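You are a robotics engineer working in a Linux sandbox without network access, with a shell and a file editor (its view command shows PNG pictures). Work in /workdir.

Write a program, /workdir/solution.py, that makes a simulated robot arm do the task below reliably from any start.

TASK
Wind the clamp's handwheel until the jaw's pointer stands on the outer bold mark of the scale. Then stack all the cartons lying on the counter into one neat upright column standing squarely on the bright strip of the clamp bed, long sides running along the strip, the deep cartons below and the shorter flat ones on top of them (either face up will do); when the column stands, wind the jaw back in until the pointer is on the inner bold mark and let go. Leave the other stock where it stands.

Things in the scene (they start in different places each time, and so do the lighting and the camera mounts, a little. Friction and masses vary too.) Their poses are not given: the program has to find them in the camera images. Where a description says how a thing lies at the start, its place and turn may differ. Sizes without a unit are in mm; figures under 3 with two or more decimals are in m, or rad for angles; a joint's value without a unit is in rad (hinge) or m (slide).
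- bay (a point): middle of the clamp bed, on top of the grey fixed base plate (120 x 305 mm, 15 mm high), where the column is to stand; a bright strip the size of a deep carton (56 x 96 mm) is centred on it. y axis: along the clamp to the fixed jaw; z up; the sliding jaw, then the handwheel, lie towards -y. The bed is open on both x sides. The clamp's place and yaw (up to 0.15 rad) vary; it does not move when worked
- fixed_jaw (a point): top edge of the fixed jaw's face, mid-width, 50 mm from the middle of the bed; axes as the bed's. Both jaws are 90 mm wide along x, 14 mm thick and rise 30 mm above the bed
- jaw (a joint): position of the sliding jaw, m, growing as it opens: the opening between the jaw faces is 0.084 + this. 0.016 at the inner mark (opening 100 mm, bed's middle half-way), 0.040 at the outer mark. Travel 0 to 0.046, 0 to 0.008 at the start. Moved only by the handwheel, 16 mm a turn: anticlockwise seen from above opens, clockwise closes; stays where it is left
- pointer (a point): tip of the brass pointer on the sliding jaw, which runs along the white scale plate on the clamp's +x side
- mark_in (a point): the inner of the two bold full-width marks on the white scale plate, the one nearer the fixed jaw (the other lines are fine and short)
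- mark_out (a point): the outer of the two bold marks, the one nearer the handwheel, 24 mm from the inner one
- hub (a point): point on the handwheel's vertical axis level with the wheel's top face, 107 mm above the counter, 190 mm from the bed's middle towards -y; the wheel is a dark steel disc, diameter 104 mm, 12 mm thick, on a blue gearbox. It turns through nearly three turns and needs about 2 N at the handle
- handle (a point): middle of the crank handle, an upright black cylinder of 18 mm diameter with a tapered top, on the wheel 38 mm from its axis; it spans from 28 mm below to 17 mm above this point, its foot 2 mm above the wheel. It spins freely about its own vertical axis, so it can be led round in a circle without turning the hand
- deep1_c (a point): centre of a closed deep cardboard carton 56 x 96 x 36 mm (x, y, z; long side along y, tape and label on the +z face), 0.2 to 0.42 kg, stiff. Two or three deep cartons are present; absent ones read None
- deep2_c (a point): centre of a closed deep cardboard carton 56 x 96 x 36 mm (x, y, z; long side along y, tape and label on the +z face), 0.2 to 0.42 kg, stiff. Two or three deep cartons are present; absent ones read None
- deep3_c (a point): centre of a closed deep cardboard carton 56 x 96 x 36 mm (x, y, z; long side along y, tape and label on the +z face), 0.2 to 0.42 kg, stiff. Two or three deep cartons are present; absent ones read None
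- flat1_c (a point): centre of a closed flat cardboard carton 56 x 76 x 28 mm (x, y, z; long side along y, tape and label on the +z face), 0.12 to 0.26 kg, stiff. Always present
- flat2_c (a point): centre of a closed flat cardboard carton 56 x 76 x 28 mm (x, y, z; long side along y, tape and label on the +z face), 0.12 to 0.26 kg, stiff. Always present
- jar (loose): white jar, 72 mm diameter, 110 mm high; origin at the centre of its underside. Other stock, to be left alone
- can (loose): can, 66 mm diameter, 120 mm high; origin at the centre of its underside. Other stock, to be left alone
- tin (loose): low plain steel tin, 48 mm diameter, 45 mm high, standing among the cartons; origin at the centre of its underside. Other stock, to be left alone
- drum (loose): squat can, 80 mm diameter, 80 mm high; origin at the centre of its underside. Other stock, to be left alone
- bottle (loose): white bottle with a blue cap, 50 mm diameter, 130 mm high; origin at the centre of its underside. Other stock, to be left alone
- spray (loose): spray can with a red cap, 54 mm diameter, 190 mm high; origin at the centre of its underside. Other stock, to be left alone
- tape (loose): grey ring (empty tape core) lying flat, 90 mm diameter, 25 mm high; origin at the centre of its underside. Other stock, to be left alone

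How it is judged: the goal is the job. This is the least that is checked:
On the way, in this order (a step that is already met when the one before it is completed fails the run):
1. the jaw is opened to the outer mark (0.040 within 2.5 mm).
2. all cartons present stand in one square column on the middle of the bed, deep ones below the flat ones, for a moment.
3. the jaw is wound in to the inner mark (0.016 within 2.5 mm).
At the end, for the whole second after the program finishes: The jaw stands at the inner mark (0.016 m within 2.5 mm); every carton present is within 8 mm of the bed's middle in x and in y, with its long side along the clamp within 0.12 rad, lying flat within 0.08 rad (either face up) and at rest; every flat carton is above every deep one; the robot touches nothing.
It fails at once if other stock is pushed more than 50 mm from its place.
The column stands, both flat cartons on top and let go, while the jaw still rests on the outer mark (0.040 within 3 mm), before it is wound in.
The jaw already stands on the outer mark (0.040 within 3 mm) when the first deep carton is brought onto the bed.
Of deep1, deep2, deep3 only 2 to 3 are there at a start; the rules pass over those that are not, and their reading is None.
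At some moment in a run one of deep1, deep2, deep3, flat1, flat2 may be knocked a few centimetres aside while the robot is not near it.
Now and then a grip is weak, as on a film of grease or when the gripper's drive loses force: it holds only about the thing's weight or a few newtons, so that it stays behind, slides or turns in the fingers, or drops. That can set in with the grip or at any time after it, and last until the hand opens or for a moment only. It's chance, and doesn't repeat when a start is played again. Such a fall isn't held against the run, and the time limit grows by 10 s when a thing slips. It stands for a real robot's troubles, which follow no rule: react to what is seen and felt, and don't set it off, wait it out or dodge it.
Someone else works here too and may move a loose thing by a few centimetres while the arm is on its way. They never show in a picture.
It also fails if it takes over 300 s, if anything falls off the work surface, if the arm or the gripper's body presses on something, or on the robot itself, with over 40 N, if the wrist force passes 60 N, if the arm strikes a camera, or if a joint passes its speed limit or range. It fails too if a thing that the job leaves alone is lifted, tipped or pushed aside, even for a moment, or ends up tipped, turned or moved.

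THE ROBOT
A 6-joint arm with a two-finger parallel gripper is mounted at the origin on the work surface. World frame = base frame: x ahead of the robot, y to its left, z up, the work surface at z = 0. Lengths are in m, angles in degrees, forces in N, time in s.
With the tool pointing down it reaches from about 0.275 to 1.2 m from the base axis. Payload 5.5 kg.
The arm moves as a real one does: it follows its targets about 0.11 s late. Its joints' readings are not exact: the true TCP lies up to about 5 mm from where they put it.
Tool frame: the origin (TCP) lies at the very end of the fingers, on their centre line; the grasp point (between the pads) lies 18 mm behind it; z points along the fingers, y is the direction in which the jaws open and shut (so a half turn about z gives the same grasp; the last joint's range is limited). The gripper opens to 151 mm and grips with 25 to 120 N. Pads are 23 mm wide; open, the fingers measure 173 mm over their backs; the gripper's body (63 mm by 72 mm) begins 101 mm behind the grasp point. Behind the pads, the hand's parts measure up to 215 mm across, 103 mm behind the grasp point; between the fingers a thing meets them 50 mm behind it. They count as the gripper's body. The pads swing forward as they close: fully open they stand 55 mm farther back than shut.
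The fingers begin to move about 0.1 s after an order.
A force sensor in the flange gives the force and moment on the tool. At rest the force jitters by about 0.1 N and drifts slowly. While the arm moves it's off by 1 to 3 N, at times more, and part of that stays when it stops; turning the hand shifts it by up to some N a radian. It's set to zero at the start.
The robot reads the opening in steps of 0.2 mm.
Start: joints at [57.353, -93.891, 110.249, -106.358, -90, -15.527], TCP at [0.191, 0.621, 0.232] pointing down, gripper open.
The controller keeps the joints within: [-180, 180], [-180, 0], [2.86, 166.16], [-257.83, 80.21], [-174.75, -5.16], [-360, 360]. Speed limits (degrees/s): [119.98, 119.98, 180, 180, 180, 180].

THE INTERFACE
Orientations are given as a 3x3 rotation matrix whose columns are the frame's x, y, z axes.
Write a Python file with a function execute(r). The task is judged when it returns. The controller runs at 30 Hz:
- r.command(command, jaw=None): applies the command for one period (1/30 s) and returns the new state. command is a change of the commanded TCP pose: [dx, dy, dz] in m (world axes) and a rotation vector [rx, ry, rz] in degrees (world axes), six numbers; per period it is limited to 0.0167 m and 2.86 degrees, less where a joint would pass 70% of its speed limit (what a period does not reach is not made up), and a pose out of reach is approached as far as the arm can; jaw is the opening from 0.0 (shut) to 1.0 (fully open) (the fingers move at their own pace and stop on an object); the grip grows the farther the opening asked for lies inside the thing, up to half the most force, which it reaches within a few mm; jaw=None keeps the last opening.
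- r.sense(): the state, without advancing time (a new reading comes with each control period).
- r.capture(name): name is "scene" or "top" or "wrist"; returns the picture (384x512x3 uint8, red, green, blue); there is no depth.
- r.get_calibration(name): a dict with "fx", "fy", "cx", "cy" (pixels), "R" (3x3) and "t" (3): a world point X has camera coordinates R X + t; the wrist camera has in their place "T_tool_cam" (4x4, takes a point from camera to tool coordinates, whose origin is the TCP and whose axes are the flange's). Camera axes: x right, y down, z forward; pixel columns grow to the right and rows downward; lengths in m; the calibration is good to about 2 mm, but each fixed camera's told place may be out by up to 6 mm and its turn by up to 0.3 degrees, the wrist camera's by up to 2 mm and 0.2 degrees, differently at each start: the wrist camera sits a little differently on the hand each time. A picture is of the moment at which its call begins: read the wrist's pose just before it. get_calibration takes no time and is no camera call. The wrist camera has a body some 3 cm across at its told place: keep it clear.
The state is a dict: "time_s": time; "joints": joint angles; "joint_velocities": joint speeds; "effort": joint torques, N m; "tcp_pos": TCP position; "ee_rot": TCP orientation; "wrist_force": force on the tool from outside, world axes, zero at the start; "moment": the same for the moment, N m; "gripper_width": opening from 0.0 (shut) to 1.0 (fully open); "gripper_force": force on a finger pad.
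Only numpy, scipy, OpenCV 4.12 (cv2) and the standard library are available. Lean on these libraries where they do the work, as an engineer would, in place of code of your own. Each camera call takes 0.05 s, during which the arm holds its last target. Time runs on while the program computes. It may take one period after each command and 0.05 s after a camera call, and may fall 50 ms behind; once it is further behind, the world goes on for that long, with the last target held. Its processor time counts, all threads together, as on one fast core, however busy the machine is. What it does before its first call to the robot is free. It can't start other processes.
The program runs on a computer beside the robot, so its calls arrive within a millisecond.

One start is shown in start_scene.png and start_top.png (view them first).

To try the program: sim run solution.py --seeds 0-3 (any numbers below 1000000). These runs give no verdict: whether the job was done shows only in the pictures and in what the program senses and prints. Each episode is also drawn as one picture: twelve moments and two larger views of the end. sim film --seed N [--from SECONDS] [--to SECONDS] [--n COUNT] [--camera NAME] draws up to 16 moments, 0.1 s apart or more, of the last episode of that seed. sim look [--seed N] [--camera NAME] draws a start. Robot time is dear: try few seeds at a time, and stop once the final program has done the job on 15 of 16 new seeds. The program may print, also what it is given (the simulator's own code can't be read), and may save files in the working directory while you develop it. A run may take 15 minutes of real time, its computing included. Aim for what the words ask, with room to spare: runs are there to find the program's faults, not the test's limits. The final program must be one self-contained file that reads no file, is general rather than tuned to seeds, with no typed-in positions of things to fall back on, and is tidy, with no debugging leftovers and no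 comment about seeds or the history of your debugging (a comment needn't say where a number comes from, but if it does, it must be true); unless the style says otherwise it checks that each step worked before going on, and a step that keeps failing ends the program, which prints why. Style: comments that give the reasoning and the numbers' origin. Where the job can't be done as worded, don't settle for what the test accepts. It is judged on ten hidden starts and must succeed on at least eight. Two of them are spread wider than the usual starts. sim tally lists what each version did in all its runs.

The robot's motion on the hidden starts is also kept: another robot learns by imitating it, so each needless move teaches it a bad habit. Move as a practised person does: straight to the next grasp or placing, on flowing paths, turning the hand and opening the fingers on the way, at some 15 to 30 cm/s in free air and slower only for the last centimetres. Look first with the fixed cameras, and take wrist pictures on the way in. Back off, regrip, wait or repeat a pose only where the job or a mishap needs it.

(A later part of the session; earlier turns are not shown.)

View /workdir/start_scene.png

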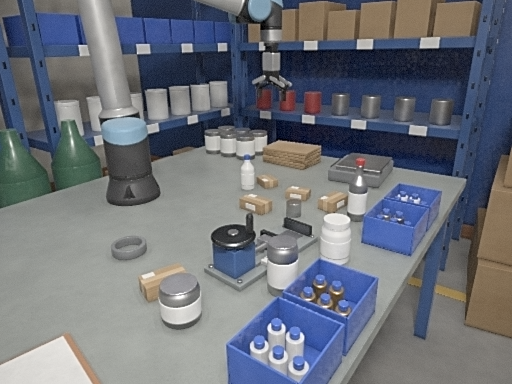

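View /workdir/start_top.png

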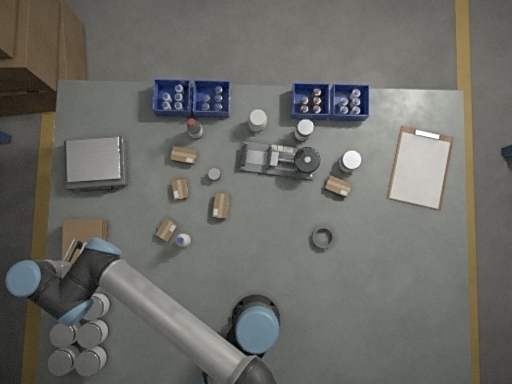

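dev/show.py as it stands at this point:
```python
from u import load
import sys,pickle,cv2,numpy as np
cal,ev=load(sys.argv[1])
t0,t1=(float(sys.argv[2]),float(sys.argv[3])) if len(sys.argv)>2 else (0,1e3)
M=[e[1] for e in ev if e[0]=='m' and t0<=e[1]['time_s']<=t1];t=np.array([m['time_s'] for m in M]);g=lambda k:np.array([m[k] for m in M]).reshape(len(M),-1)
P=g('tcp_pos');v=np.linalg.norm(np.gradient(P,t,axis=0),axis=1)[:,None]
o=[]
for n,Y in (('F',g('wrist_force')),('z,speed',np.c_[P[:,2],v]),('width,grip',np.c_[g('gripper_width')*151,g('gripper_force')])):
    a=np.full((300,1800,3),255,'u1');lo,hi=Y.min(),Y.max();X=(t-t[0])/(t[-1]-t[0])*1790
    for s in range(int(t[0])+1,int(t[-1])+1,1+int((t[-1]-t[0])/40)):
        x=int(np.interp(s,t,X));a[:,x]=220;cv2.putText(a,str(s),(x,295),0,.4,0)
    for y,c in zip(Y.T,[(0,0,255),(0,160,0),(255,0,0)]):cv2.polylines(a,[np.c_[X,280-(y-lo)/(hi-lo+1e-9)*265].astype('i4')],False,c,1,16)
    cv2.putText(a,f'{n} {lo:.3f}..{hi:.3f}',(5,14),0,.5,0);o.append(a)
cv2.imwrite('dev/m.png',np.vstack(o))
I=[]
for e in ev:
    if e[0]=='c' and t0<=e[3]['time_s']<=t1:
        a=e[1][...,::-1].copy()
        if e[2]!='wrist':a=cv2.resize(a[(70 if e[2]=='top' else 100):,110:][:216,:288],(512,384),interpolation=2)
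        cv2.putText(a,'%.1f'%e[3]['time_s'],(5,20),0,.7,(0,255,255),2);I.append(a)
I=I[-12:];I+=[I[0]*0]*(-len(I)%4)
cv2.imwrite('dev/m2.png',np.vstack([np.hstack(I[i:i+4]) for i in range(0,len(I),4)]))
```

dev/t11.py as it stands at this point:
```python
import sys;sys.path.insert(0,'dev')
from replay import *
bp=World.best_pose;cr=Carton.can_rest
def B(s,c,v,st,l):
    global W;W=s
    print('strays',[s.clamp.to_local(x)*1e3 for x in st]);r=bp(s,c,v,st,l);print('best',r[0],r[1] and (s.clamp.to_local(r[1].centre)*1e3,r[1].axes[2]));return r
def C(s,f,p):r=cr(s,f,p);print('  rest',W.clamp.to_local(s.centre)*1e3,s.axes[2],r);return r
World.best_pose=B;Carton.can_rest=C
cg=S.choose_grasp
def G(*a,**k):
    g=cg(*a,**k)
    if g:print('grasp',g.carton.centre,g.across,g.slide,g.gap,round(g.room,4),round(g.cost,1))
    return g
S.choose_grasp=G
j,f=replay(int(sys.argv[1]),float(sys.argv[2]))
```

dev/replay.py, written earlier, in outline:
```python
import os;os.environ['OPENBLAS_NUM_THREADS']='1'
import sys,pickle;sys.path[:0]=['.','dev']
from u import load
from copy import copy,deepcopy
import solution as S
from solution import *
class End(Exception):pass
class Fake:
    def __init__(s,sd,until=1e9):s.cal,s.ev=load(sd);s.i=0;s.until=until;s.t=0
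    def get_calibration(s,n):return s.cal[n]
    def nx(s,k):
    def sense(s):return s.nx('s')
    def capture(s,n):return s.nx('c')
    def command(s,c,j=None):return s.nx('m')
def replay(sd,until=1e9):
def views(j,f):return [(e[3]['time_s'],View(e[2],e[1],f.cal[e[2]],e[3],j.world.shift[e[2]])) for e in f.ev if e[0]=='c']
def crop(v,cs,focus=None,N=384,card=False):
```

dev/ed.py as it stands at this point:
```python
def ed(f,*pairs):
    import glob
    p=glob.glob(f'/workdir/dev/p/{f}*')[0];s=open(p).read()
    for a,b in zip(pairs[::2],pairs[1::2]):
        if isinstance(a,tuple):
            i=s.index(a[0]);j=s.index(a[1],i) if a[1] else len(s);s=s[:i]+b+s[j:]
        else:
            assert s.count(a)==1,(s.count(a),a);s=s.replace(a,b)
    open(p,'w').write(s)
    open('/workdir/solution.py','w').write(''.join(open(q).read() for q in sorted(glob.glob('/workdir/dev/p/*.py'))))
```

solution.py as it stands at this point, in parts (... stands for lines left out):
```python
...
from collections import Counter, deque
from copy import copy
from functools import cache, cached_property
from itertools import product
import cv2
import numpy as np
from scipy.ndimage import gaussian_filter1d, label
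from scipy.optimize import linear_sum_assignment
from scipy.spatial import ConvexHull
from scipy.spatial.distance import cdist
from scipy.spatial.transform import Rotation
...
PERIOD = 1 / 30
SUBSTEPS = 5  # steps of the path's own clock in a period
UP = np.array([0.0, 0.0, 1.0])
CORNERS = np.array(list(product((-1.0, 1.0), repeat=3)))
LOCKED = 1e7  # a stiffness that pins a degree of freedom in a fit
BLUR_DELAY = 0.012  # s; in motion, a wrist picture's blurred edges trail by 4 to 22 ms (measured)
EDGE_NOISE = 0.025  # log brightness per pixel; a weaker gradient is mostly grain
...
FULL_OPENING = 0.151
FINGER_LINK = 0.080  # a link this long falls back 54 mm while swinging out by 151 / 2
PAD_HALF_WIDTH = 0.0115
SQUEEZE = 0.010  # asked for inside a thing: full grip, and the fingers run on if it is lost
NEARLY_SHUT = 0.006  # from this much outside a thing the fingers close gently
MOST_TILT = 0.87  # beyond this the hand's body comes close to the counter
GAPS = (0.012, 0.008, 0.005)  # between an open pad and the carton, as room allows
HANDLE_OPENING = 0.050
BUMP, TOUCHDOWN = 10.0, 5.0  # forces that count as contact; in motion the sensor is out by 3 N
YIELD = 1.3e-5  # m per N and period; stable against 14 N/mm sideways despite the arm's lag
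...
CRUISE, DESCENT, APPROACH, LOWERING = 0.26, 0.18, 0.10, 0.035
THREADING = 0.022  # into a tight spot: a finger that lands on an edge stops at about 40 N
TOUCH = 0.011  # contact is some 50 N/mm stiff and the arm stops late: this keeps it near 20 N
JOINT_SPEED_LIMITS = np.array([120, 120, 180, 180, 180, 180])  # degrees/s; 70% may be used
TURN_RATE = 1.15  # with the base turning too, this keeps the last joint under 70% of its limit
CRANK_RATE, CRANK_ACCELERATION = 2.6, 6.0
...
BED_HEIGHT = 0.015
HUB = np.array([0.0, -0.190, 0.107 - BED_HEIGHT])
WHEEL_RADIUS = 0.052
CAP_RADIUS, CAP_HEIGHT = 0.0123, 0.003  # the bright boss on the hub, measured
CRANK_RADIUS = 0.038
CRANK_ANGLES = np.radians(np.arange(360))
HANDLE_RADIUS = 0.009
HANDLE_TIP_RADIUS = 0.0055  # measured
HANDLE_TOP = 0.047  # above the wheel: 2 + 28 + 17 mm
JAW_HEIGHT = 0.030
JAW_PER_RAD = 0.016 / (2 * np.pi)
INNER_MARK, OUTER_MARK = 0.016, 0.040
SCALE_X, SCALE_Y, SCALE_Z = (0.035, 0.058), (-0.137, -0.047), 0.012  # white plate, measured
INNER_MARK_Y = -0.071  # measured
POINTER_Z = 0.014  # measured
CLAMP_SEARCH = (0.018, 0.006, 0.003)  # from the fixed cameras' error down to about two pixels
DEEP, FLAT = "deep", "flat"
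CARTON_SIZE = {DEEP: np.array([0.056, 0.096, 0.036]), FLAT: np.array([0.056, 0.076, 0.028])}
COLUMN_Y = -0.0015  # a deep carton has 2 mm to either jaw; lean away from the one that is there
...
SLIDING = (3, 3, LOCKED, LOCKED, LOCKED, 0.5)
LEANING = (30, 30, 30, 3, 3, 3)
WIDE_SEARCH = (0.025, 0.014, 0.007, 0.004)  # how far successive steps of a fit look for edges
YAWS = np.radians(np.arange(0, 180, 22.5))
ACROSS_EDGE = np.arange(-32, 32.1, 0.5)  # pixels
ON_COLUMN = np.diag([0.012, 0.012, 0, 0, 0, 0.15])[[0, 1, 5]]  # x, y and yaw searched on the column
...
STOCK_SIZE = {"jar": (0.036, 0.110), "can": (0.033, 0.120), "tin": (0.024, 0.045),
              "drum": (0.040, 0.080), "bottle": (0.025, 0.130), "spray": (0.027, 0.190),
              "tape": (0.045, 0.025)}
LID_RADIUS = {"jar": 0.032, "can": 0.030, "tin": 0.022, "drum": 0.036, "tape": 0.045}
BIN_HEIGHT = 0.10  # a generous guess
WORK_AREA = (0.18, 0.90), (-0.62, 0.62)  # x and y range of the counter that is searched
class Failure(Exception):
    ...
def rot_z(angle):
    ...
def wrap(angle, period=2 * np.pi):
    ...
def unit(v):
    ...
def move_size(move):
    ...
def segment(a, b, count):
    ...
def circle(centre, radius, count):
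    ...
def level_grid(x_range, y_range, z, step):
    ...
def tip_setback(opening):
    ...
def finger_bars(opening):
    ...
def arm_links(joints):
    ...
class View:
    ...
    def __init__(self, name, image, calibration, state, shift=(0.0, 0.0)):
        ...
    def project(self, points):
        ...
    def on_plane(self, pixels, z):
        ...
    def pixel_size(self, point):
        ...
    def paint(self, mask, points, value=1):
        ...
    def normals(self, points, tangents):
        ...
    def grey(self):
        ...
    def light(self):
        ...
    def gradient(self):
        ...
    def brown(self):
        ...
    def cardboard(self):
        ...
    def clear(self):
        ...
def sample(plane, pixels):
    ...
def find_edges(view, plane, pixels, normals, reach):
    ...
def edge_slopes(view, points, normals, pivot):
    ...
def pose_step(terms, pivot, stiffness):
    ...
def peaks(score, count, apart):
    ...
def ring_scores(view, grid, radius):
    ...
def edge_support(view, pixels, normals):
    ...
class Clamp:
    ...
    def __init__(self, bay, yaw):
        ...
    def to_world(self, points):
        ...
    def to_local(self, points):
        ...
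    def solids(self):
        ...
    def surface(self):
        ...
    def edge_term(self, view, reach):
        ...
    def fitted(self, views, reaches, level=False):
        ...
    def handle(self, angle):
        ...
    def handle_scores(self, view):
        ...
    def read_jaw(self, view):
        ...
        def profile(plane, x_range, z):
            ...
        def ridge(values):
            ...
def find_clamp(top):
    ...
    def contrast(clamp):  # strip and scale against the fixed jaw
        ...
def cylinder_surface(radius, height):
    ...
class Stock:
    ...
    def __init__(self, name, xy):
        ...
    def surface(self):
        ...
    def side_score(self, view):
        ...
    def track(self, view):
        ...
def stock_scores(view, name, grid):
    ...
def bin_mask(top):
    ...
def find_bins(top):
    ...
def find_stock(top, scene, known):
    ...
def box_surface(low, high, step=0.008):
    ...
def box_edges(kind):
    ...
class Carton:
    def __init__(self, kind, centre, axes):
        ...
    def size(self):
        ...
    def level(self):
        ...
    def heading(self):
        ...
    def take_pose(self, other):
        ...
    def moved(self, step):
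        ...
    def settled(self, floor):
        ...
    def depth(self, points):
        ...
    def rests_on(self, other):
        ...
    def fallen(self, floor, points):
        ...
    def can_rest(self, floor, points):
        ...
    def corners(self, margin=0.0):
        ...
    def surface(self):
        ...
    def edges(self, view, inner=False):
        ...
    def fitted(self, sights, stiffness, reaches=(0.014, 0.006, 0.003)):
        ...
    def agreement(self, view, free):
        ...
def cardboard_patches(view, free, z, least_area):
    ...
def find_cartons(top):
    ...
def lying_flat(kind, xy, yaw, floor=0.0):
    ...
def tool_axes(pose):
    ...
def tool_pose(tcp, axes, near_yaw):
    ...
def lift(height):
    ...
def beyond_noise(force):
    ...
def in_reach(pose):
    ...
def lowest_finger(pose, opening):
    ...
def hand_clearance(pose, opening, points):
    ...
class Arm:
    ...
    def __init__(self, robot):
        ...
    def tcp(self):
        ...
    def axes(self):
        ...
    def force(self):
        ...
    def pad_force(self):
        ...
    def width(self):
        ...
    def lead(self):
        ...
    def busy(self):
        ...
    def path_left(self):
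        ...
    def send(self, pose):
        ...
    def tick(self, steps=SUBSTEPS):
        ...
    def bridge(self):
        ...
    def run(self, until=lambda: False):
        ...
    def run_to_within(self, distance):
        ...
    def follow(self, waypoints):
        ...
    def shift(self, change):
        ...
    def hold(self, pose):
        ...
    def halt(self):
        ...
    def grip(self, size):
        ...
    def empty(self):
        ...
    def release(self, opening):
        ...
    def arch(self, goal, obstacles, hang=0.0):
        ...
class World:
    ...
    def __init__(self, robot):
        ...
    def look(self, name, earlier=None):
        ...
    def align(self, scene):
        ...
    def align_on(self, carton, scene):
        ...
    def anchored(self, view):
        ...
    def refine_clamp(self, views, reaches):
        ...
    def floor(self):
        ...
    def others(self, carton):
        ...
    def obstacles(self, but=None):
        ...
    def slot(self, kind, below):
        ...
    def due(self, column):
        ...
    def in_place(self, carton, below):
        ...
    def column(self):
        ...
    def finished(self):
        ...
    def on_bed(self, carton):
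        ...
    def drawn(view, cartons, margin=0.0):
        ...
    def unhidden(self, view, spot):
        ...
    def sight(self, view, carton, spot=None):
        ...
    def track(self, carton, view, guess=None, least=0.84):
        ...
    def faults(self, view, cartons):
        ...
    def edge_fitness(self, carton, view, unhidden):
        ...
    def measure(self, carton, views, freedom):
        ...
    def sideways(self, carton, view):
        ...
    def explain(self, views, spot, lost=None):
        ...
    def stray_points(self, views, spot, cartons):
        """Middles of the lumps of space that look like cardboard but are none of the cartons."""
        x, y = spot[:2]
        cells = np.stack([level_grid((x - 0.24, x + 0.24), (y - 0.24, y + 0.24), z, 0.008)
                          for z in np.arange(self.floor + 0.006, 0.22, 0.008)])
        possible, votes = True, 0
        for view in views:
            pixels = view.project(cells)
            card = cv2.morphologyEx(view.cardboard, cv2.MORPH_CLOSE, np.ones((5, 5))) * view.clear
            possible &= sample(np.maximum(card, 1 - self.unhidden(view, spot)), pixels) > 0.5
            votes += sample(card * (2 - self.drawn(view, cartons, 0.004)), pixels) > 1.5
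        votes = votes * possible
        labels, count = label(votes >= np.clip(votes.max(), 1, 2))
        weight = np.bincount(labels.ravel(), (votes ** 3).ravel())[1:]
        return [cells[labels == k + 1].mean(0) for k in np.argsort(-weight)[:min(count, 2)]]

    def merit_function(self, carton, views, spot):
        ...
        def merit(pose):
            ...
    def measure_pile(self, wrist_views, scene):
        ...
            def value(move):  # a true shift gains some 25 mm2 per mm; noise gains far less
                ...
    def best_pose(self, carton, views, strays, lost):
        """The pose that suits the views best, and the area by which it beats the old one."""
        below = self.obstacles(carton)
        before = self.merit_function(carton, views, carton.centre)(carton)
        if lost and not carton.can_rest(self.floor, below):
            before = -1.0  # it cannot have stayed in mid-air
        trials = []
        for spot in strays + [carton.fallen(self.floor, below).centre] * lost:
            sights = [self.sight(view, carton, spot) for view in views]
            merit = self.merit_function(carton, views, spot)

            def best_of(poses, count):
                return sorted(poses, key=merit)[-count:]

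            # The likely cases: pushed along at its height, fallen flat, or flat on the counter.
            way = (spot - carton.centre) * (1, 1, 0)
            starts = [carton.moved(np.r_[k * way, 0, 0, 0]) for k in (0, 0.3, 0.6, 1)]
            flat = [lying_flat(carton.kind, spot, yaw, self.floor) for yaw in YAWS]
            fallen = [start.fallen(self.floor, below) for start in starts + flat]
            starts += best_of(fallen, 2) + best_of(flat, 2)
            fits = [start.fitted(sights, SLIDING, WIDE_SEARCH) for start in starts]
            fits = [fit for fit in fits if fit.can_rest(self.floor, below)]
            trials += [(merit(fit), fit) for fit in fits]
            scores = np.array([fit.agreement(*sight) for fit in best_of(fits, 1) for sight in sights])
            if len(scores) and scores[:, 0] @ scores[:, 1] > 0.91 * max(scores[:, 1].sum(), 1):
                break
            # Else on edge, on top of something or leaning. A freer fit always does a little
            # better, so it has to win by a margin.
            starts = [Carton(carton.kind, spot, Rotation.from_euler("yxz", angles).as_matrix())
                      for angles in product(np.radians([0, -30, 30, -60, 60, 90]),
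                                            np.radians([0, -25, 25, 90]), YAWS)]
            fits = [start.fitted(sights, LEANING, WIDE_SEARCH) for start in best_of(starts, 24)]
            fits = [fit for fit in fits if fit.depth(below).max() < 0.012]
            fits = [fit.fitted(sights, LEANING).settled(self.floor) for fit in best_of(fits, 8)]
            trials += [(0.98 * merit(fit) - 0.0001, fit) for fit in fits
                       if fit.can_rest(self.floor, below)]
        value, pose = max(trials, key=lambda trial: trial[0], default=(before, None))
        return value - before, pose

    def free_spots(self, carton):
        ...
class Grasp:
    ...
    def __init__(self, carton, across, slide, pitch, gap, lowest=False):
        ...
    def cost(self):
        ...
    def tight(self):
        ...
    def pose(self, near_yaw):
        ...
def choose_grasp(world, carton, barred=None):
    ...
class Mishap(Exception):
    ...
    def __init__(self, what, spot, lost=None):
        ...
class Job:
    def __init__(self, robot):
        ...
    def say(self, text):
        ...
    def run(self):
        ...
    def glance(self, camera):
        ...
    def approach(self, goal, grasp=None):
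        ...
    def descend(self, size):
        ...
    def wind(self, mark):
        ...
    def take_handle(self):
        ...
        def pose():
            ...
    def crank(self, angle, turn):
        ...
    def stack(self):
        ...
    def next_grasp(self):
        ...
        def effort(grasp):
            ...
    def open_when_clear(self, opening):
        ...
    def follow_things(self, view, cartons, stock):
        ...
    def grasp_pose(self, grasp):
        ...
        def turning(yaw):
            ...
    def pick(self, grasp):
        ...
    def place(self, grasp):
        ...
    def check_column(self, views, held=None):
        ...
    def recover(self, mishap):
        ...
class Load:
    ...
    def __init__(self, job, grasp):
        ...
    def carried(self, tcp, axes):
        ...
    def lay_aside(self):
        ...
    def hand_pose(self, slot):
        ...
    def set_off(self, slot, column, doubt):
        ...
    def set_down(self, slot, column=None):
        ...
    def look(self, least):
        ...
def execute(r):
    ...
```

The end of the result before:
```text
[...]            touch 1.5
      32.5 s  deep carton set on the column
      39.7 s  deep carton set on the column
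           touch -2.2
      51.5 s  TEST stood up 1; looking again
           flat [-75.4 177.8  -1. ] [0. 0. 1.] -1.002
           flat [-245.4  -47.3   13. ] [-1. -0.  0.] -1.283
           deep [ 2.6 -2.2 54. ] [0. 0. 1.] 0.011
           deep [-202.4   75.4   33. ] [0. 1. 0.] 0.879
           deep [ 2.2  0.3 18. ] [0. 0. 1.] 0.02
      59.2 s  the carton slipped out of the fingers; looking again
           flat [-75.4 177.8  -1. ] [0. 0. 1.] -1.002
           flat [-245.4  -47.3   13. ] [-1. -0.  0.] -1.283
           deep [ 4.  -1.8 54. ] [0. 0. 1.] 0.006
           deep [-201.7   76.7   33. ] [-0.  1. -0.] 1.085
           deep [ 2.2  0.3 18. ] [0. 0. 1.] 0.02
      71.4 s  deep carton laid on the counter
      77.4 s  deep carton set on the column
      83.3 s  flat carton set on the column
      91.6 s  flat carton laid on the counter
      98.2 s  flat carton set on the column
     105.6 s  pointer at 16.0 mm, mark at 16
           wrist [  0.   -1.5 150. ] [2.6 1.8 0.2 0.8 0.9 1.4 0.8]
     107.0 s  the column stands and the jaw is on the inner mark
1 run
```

```bash
cd /workdir; python3 dev/show.py 17 72 88; sim film --seed 17 --from 50 --to 84 --n 16
```

View /workdir/dev/m2.png

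```text
picture: /workdir/pics/part_5_17.png
```

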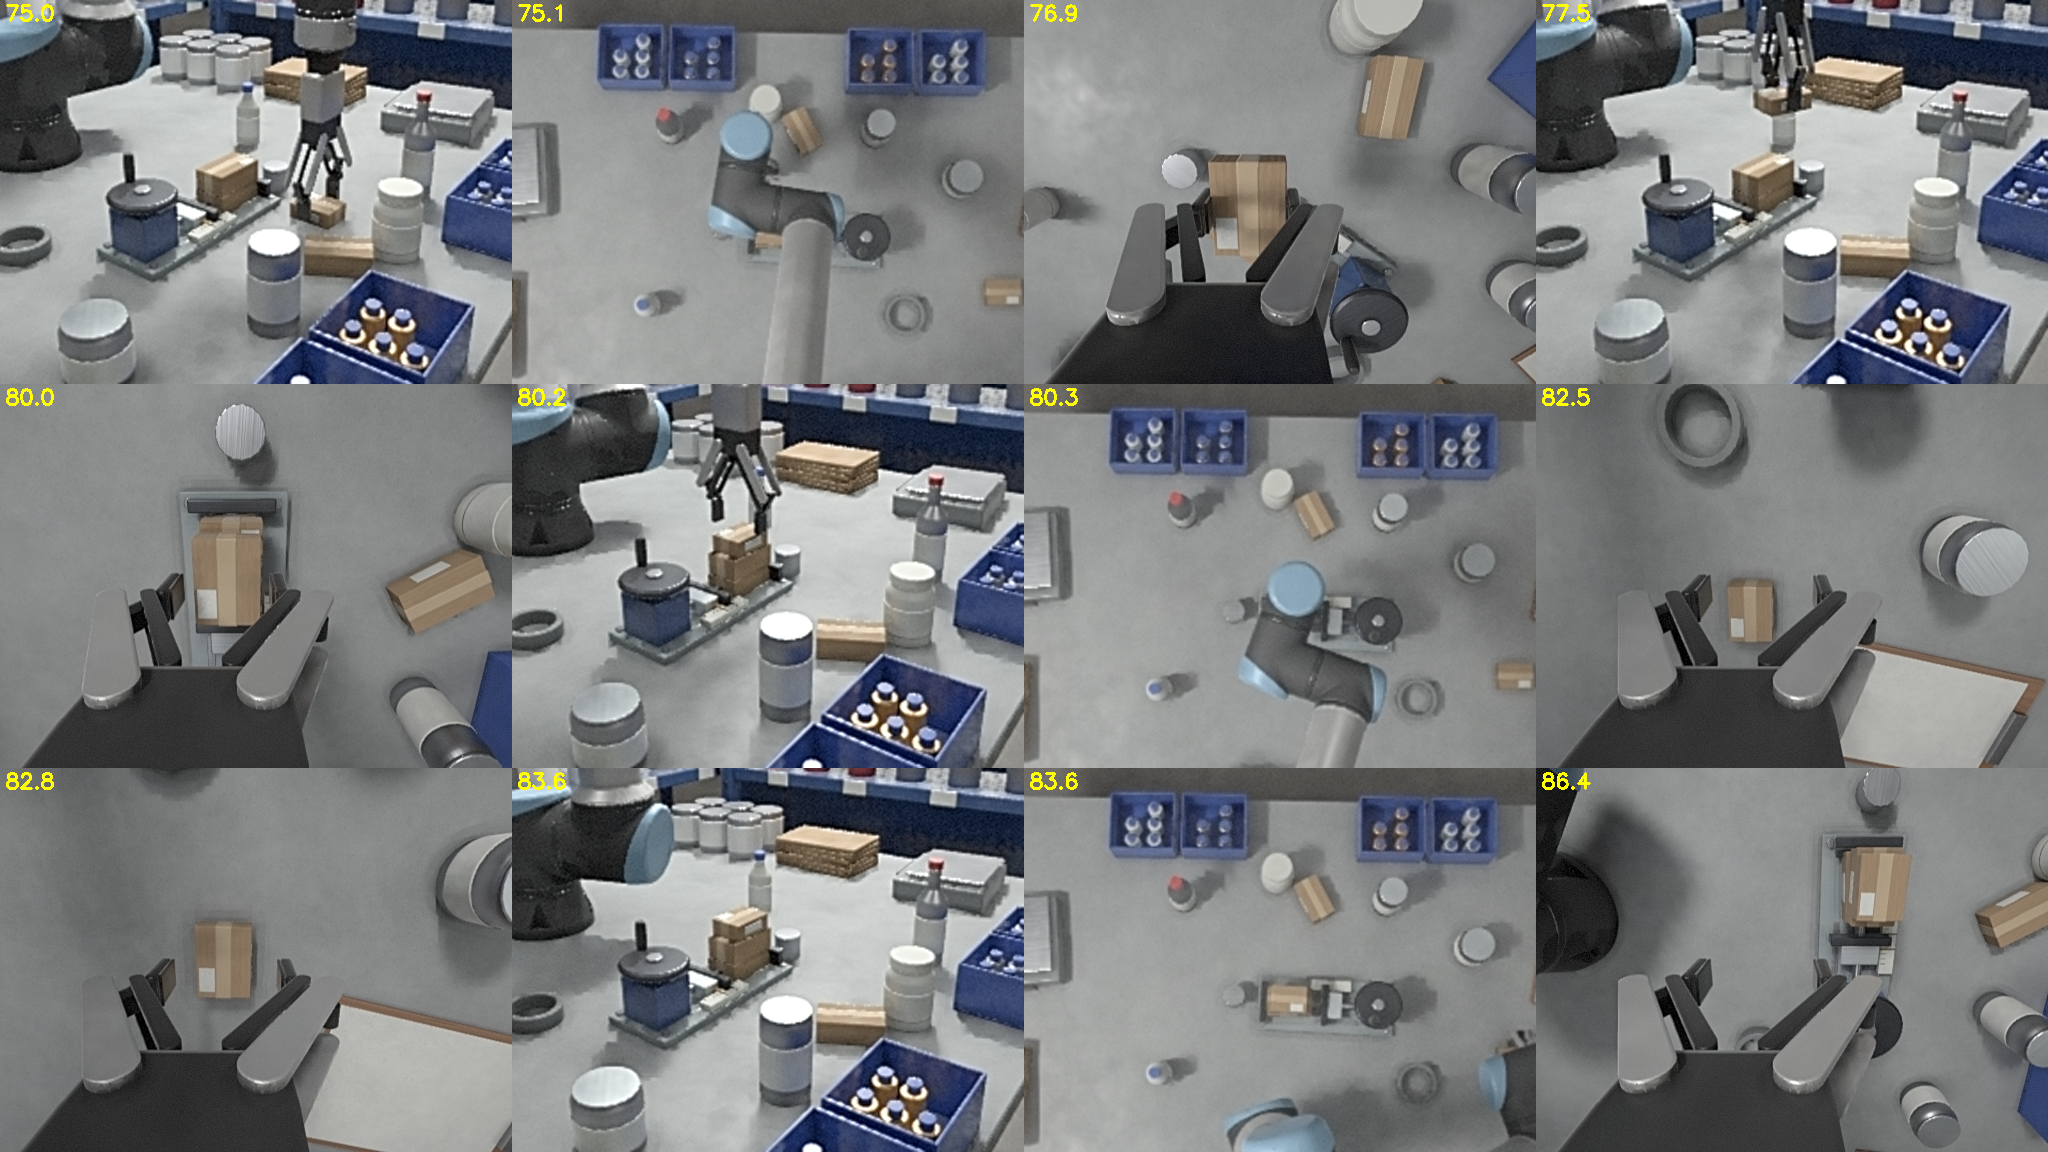

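```bash
cd /workdir; python3 dev/t11.py 17 92 | sed -n '/^  50.7/,$p' | grep -v 'grasp\|held' | cut -c1-150 | awk '!/rest/ || n++<45' | head -120
```

```text
  50.7 s  the carton slipped out of the fingers; looking again
       anchor [ 0.2 -1.3  0. ] 0.95
       anchor [-0.9  0.5  0. ] 0.86
strays [array([-9.5463, 54.441 , 28.8182]), array([ 33.2754, -95.6931,  15.    ])]
  rest [ -3.252   -1.3228 102.5599] [-0.9309 -0.0002  0.365 ] True
  rest [  0.4691   8.9267 102.5599] [-0.9309 -0.0002  0.365 ] True
  rest [ -3.6261  10.3455 102.5599] [-0.9309 -0.0002  0.365 ] True
  rest [ -3.6031  10.2289 102.5599] [-0.9309 -0.0002  0.365 ] True
  rest [ 13.5182  74.793  102.5599] [-0.9309 -0.0002  0.365 ] True
  rest [ 6.8489  7.5353 90.    ] [0. 0. 1.] True
  rest [ 1.7838  2.7812 90.    ] [-0.  0.  1.] True
  rest [-13.8649  33.6655   3.    ] [0. 0. 1.] False
  rest [-13.8665  33.631    3.    ] [0. 0. 1.] False
  rest [ -3.591  -21.8323 102.5599] [-0.9309 -0.0002  0.365 ] True
  rest [ -3.6138 -21.9035 102.5599] [-0.9309 -0.0002  0.365 ] True
  rest [ -2.8577 -56.838  102.5599] [-0.9309 -0.0002  0.365 ] True
  rest [ 30.9027 -89.7339 102.5599] [-0.9309 -0.0002  0.365 ] True
  rest [  1.9035 -13.1796  90.    ] [-0.  0.  1.] True
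  rest [  42.3491 -102.4939   48.    ] [-0. -0.  1.] True
  rest [  57.2554 -102.5606    3.    ] [-0.  0.  1.] False
  rest [  58.8576 -119.7323    3.    ] [-0.  0.  1.] False
  rest [  0.3308   6.4003 102.5599] [-0.9309 -0.0002  0.365 ] True
  rest [  0.3308   6.4003 102.5599] [-0.9309 -0.0002  0.365 ] True
  rest [  0.3308   6.4003 102.5599] [-0.9309 -0.0002  0.365 ] True
  rest [  0.3308   6.4003 102.5599] [-0.9309 -0.0002  0.365 ] True
  rest [ 6.7459  5.7813 90.    ] [ 0. -0.  1.] True
  rest [ 1.8114  4.4434 90.    ] [-0. -0.  1.] True
  rest [-31.475   10.4045   3.    ] [ 0. -0.  1.] False
  rest [-13.7166  10.3182   3.    ] [0. 0. 1.] False
  rest [-2.9121  3.6553 91.1777] [ 0.8776 -0.0271  0.4785] False
  rest [-7.7086  5.9872 52.6088] [-0.1635 -0.0561  0.985 ] False
  rest [-3.869   5.0332 57.8618] [ 0.     -0.0001  1.    ] True
  rest [-4.3004  5.8463 57.069 ] [-0. -0.  1.] True
  rest [-4.291   5.9983 56.9121] [0. 0. 1.] True
  rest [-3.8302  4.9844 58.0476] [ 0.     -0.0001  1.    ] True
  rest [-3.9117  5.0146 57.8504] [ 0.     -0.0001  1.    ] True
best 0.0016749868862510112 (array([-3.869 ,  5.0332, 57.8618]), array([ 0.    , -0.0001,  1.    ]))
strays [array([ 33.2754, -95.6931,  15.    ])]
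  rest [134.9058  69.8215  -1.    ] [-0. -0.  1.] True
  rest [60.4886 70.921  -1.    ] [ 0. -0.  1.] False
  rest [65.4901 23.6921 -1.    ] [ 0. -0.  1.] False
  rest [103.059  -56.7496  -1.    ] [ 0. -0.  1.] True
  rest [  48.5008 -103.0149   44.    ] [-0. -0.  1.] True
  rest [134.9058  69.8215  -1.    ] [-0. -0.  1.] True
  rest [  63.322  -102.8035   -1.    ] [ 0. -0.  1.] False
  rest [  94.2279 -101.2963   -1.    ] [ 0. -0.  1.] True
best 0.00030811533082291407 (array([134.9058,  69.8215,  -1.    ]), array([-0., -0.,  1.]))
strays [array([ 33.2754, -95.6931,  15.    ])]
  rest [134.8926  69.833   -1.    ] [-0. -0.  1.] True
  rest [131.4283  51.7328  -1.    ] [-0. -0.  1.] True
  rest [66.2515 25.6415 -1.    ] [-0. -0.  1.] False
  rest [ 89.2993 -75.7247  -1.    ] [-0. -0.  1.] True
  rest [  48.5008 -103.0149   44.    ] [-0. -0.  1.] True
best 0.0001689099563819854 (array([134.8926,  69.833 ,  -1.    ]), array([-0., -0.,  1.]))
       flat [134.9  69.8  -1. ] [-0. -0.  1.] -1.557
       flat [ -30.8 -515.5   -1. ] [-0.  0.  1.] 0.088
       deep [-3.7  5.5 54. ] [0. 0. 1.] 0.052
       deep [-5.1  1.2 18. ] [0. 0. 1.] 0.04
       deep [-4.1  5.  57.9] [ 0. -0.  1.] 0.001
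       scene [-3.7  5.5 54. ] []
       touch -11.8
  60.5 s  deep carton set on the column
       wrist [-0.3  5.5 90. ] []
  63.5 s  the column is not as it should be; looking again
       anchor [ 1.5 -2.5  0. ] 0.9
       anchor [-1.5 -1.3  0. ] 0.79
strays [array([ -2.792 , -53.5266,  -9.    ])]
best -0.0002912397229598632 (array([ 3.8306,  4.2607, 90.    ]), array([0., 0., 1.]))
strays [array([ -2.792 , -53.5266,  -9.    ])]
best 0.0004311967099710507 (array([135.4789,  70.4569,  -1.    ]), array([-0., -0.,  1.]))
strays [array([ -2.792 , -53.5266,  -9.    ])]
best -0.0002912397229598632 (array([ 3.8306,  4.2607, 90.    ]), array([0., 0., 1.]))
strays [array([ -2.792 , -53.5266,  -9.    ])]
best 0.0004166530644788254 (array([135.4654,  70.4396,  -1.    ]), array([-0., -0.,  1.]))
strays [array([ -2.792 , -53.5266,  -9.    ])]
best -0.0002912397229598632 (array([ 3.8306,  4.2607, 90.    ]), array([0., 0., 1.]))
strays [array([ -2.792 , -53.5266,  -9.    ])]
best 0.0004186455771695908 (array([135.4526,  70.4477,  -1.    ]), array([-0., -0.,  1.]))
strays [array([ -2.792 , -53.5266,  -9.    ])]
best -0.0002912397229598632 (array([ 3.8306,  4.2607, 90.    ]), array([0., 0., 1.]))
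strays [array([ -2.792 , -53.5266,  -9.    ])]
best 0.0004153836121755547 (array([135.4515,  70.457 ,  -1.    ]), array([-0., -0.,  1.]))
strays [array([ -2.792 , -53.5266,  -9.    ])]
best -0.0002912397229598632 (array([ 3.8306,  4.2607, 90.    ]), array([0., 0., 1.]))
strays [array([ -2.792 , -53.5266,  -9.    ])]
best 0.00041963890802660005 (array([135.4654,  70.4571,  -1.    ]), array([-0., -0.,  1.]))
       flat [135.5  70.5  -1. ] [-0. -0.  1.] -1.561
       flat [ -91.4 -511.2   -1. ] [-0.  0.  1.] 0.098
       deep [-1.5  0.6 54. ] [0. 0. 1.] 0.052
       deep [ 1.  -0.6 18. ] [0. 0. 1.] 0.04
       deep [ 3.  2. 90.] [0. 0. 1.] -0.001
  73.2 s  the carton slipped out of the fingers; looking again
       touch -11.7
  80.0 s  flat carton set on the column
       wrist [ -0.2   3.3 122. ] []
  83.9 s  the column is not as it should be; looking again
       anchor [-1.6 -0.9  0. ] 0.83
       anchor [ 1.5 -2.5  0. ] 0.91
strays [array([ -5.7092, -48.326 ,  -9.    ])]
best -0.0011658835702247153 (array([ -4.016 ,  32.5668, 122.    ]), array([ 0., -0.,  1.]))
       flat [-13.1  15.5 122. ] [0. 0. 1.] -0.007
       flat [ -97.8 -510.3   -1. ] [-0. -0.  1.] 0.076
       deep [-0.5  0.6 54. ] [0. 0. 1.] 0.092
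       deep [ 1.  -0.6 18. ] [0. 0. 1.] 0.04
       deep [-3.3  7.7 90. ] [0. 0. 1.] 0.159
  91.7 s  the fingers have no hold on the carton; looking again
until
```

```bash
cd /workdir; cat > dev/t12.py <<'E'
import sys;sys.path.insert(0,'dev')
from replay import *
ex=World.explain;O=[]
def X(s,views,spot,lost=None):
    if s.robot.t>50 and len(O)<8:
        print('spot',s.clamp.to_local(spot))
        for v in views:
            a=v.image[...,::-1].copy();a[...,2]=np.where(v.cardboard*(1-s.drawn(v,s.others(lost),.004)),255,a[...,2]//2);a[s.unhidden(v,spot)==0]//=3;O.append(a)
    ex(s,views,spot,lost)
World.explain=X
j,f=replay(17,70);sheet(O,4)
E
python3 dev/t12.py | grep spot
```

View /workdir/dev/m.png

```text
spot [-0.0033 -0.0013  0.1026]
spot [0. 0. 0.]
```

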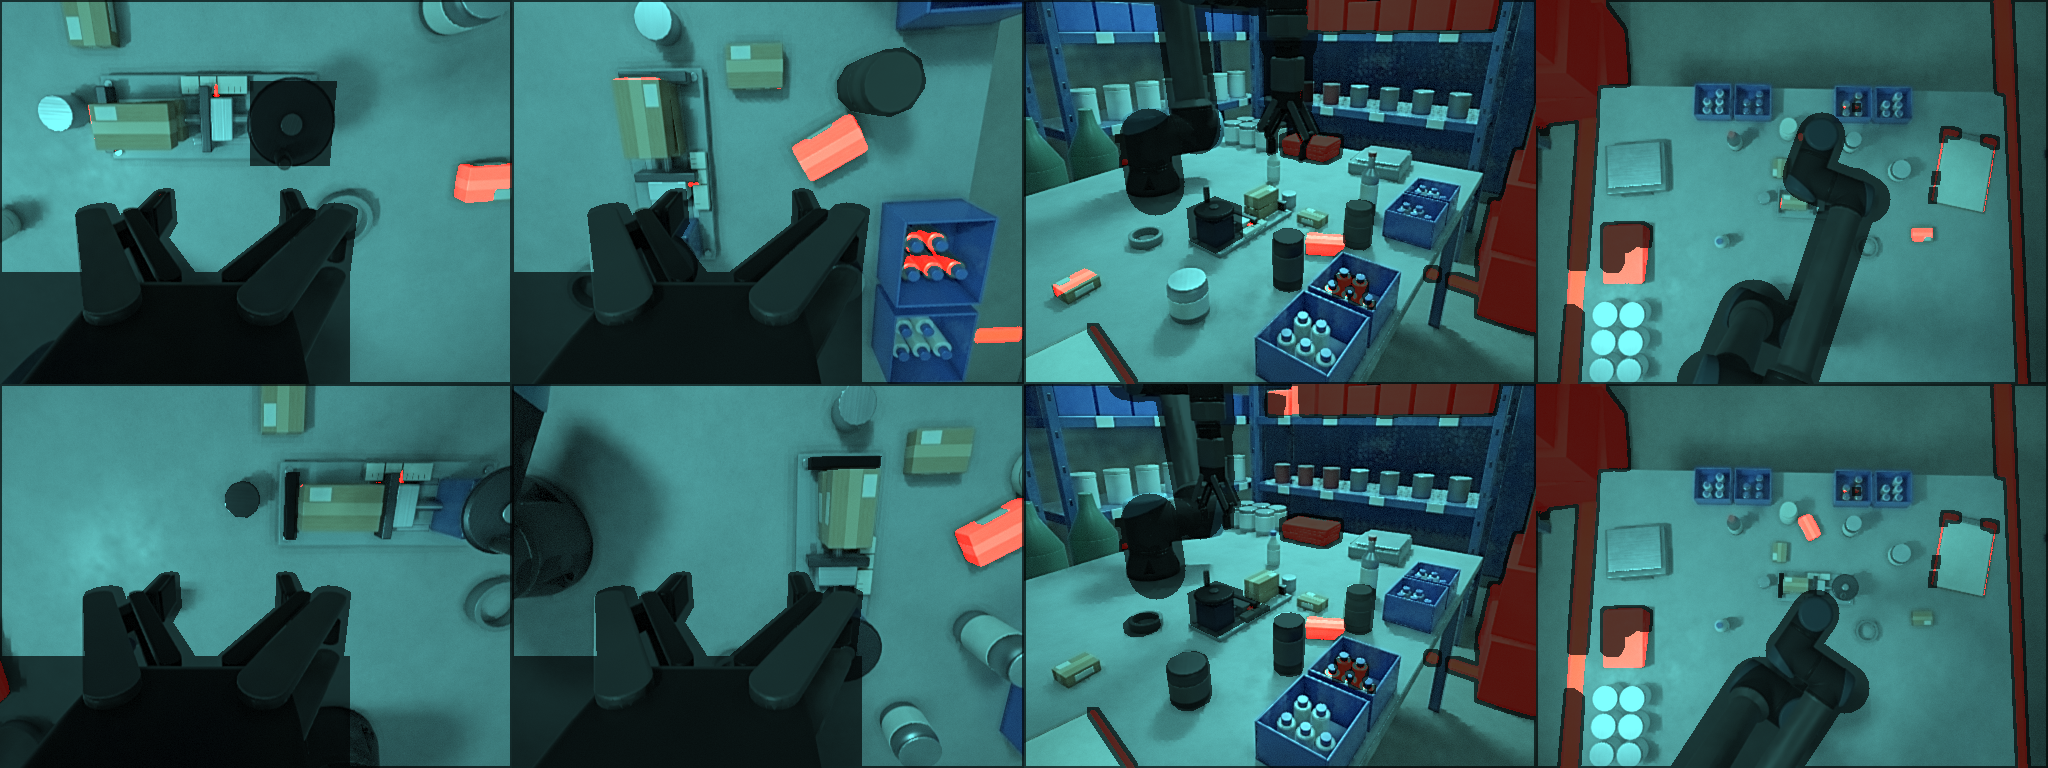

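```bash
cd /workdir/dev; python3 - <<'E'
from ed import ed
ed('60',('        x, y = spot[:2]\n        cells','        possible, votes'),'''        # One that drops on to the column can bounce off and tumble 0.3 m.
        area = [np.clip((at - 0.36, at + 0.36), *limits) for at, limits in zip(spot, WORK_AREA)]
        cells = np.stack([level_grid(*area, z, 0.009)
                          for z in np.arange(self.floor + 0.006, 0.20, 0.009)])
''','''        below = self.obstacles(carton)
''','''        # With the others' centres among these points, it cannot be put just where one of them is.
        below = np.vstack([self.obstacles(carton)] + [c.centre for c in self.others(carton)])
''')
E
cd ..; python3 dev/t11.py 17 57 | sed -n '/^  50.7/,$p' | grep -v rest
```

```text
  50.7 s  the carton slipped out of the fingers; looking again
       anchor [ 0.2 -1.3  0. ] 0.95
       anchor [-0.9  0.5  0. ] 0.86
strays [array([-6.9091, 52.5618, 51.    ])]
best 0.00029644054226504626 (array([ 1.7965,  4.4257, 90.    ]), array([-0., -0.,  1.]))
strays []
best 0.0 None
strays []
best 0.0 None
       flat [133.2  71.4  -1. ] [ 0. -0.  1.] -1.458
       flat [ -30.8 -515.5   -1. ] [-0.  0.  1.] 0.088
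       deep [-1.2  3.4 54. ] [0. 0. 1.] 0.0
       deep [-5.1  1.2 18. ] [0. 0. 1.] 0.04
       deep [ 2.   4.6 90. ] [-0. -0.  1.] -0.065
grasp [0.6148 0.0866 0.0141] 0 0 0.012 0.0658 0.0
grasp [ 0.4232 -0.4918  0.0141] 0 0 0.012 1.0 0.0
until
```

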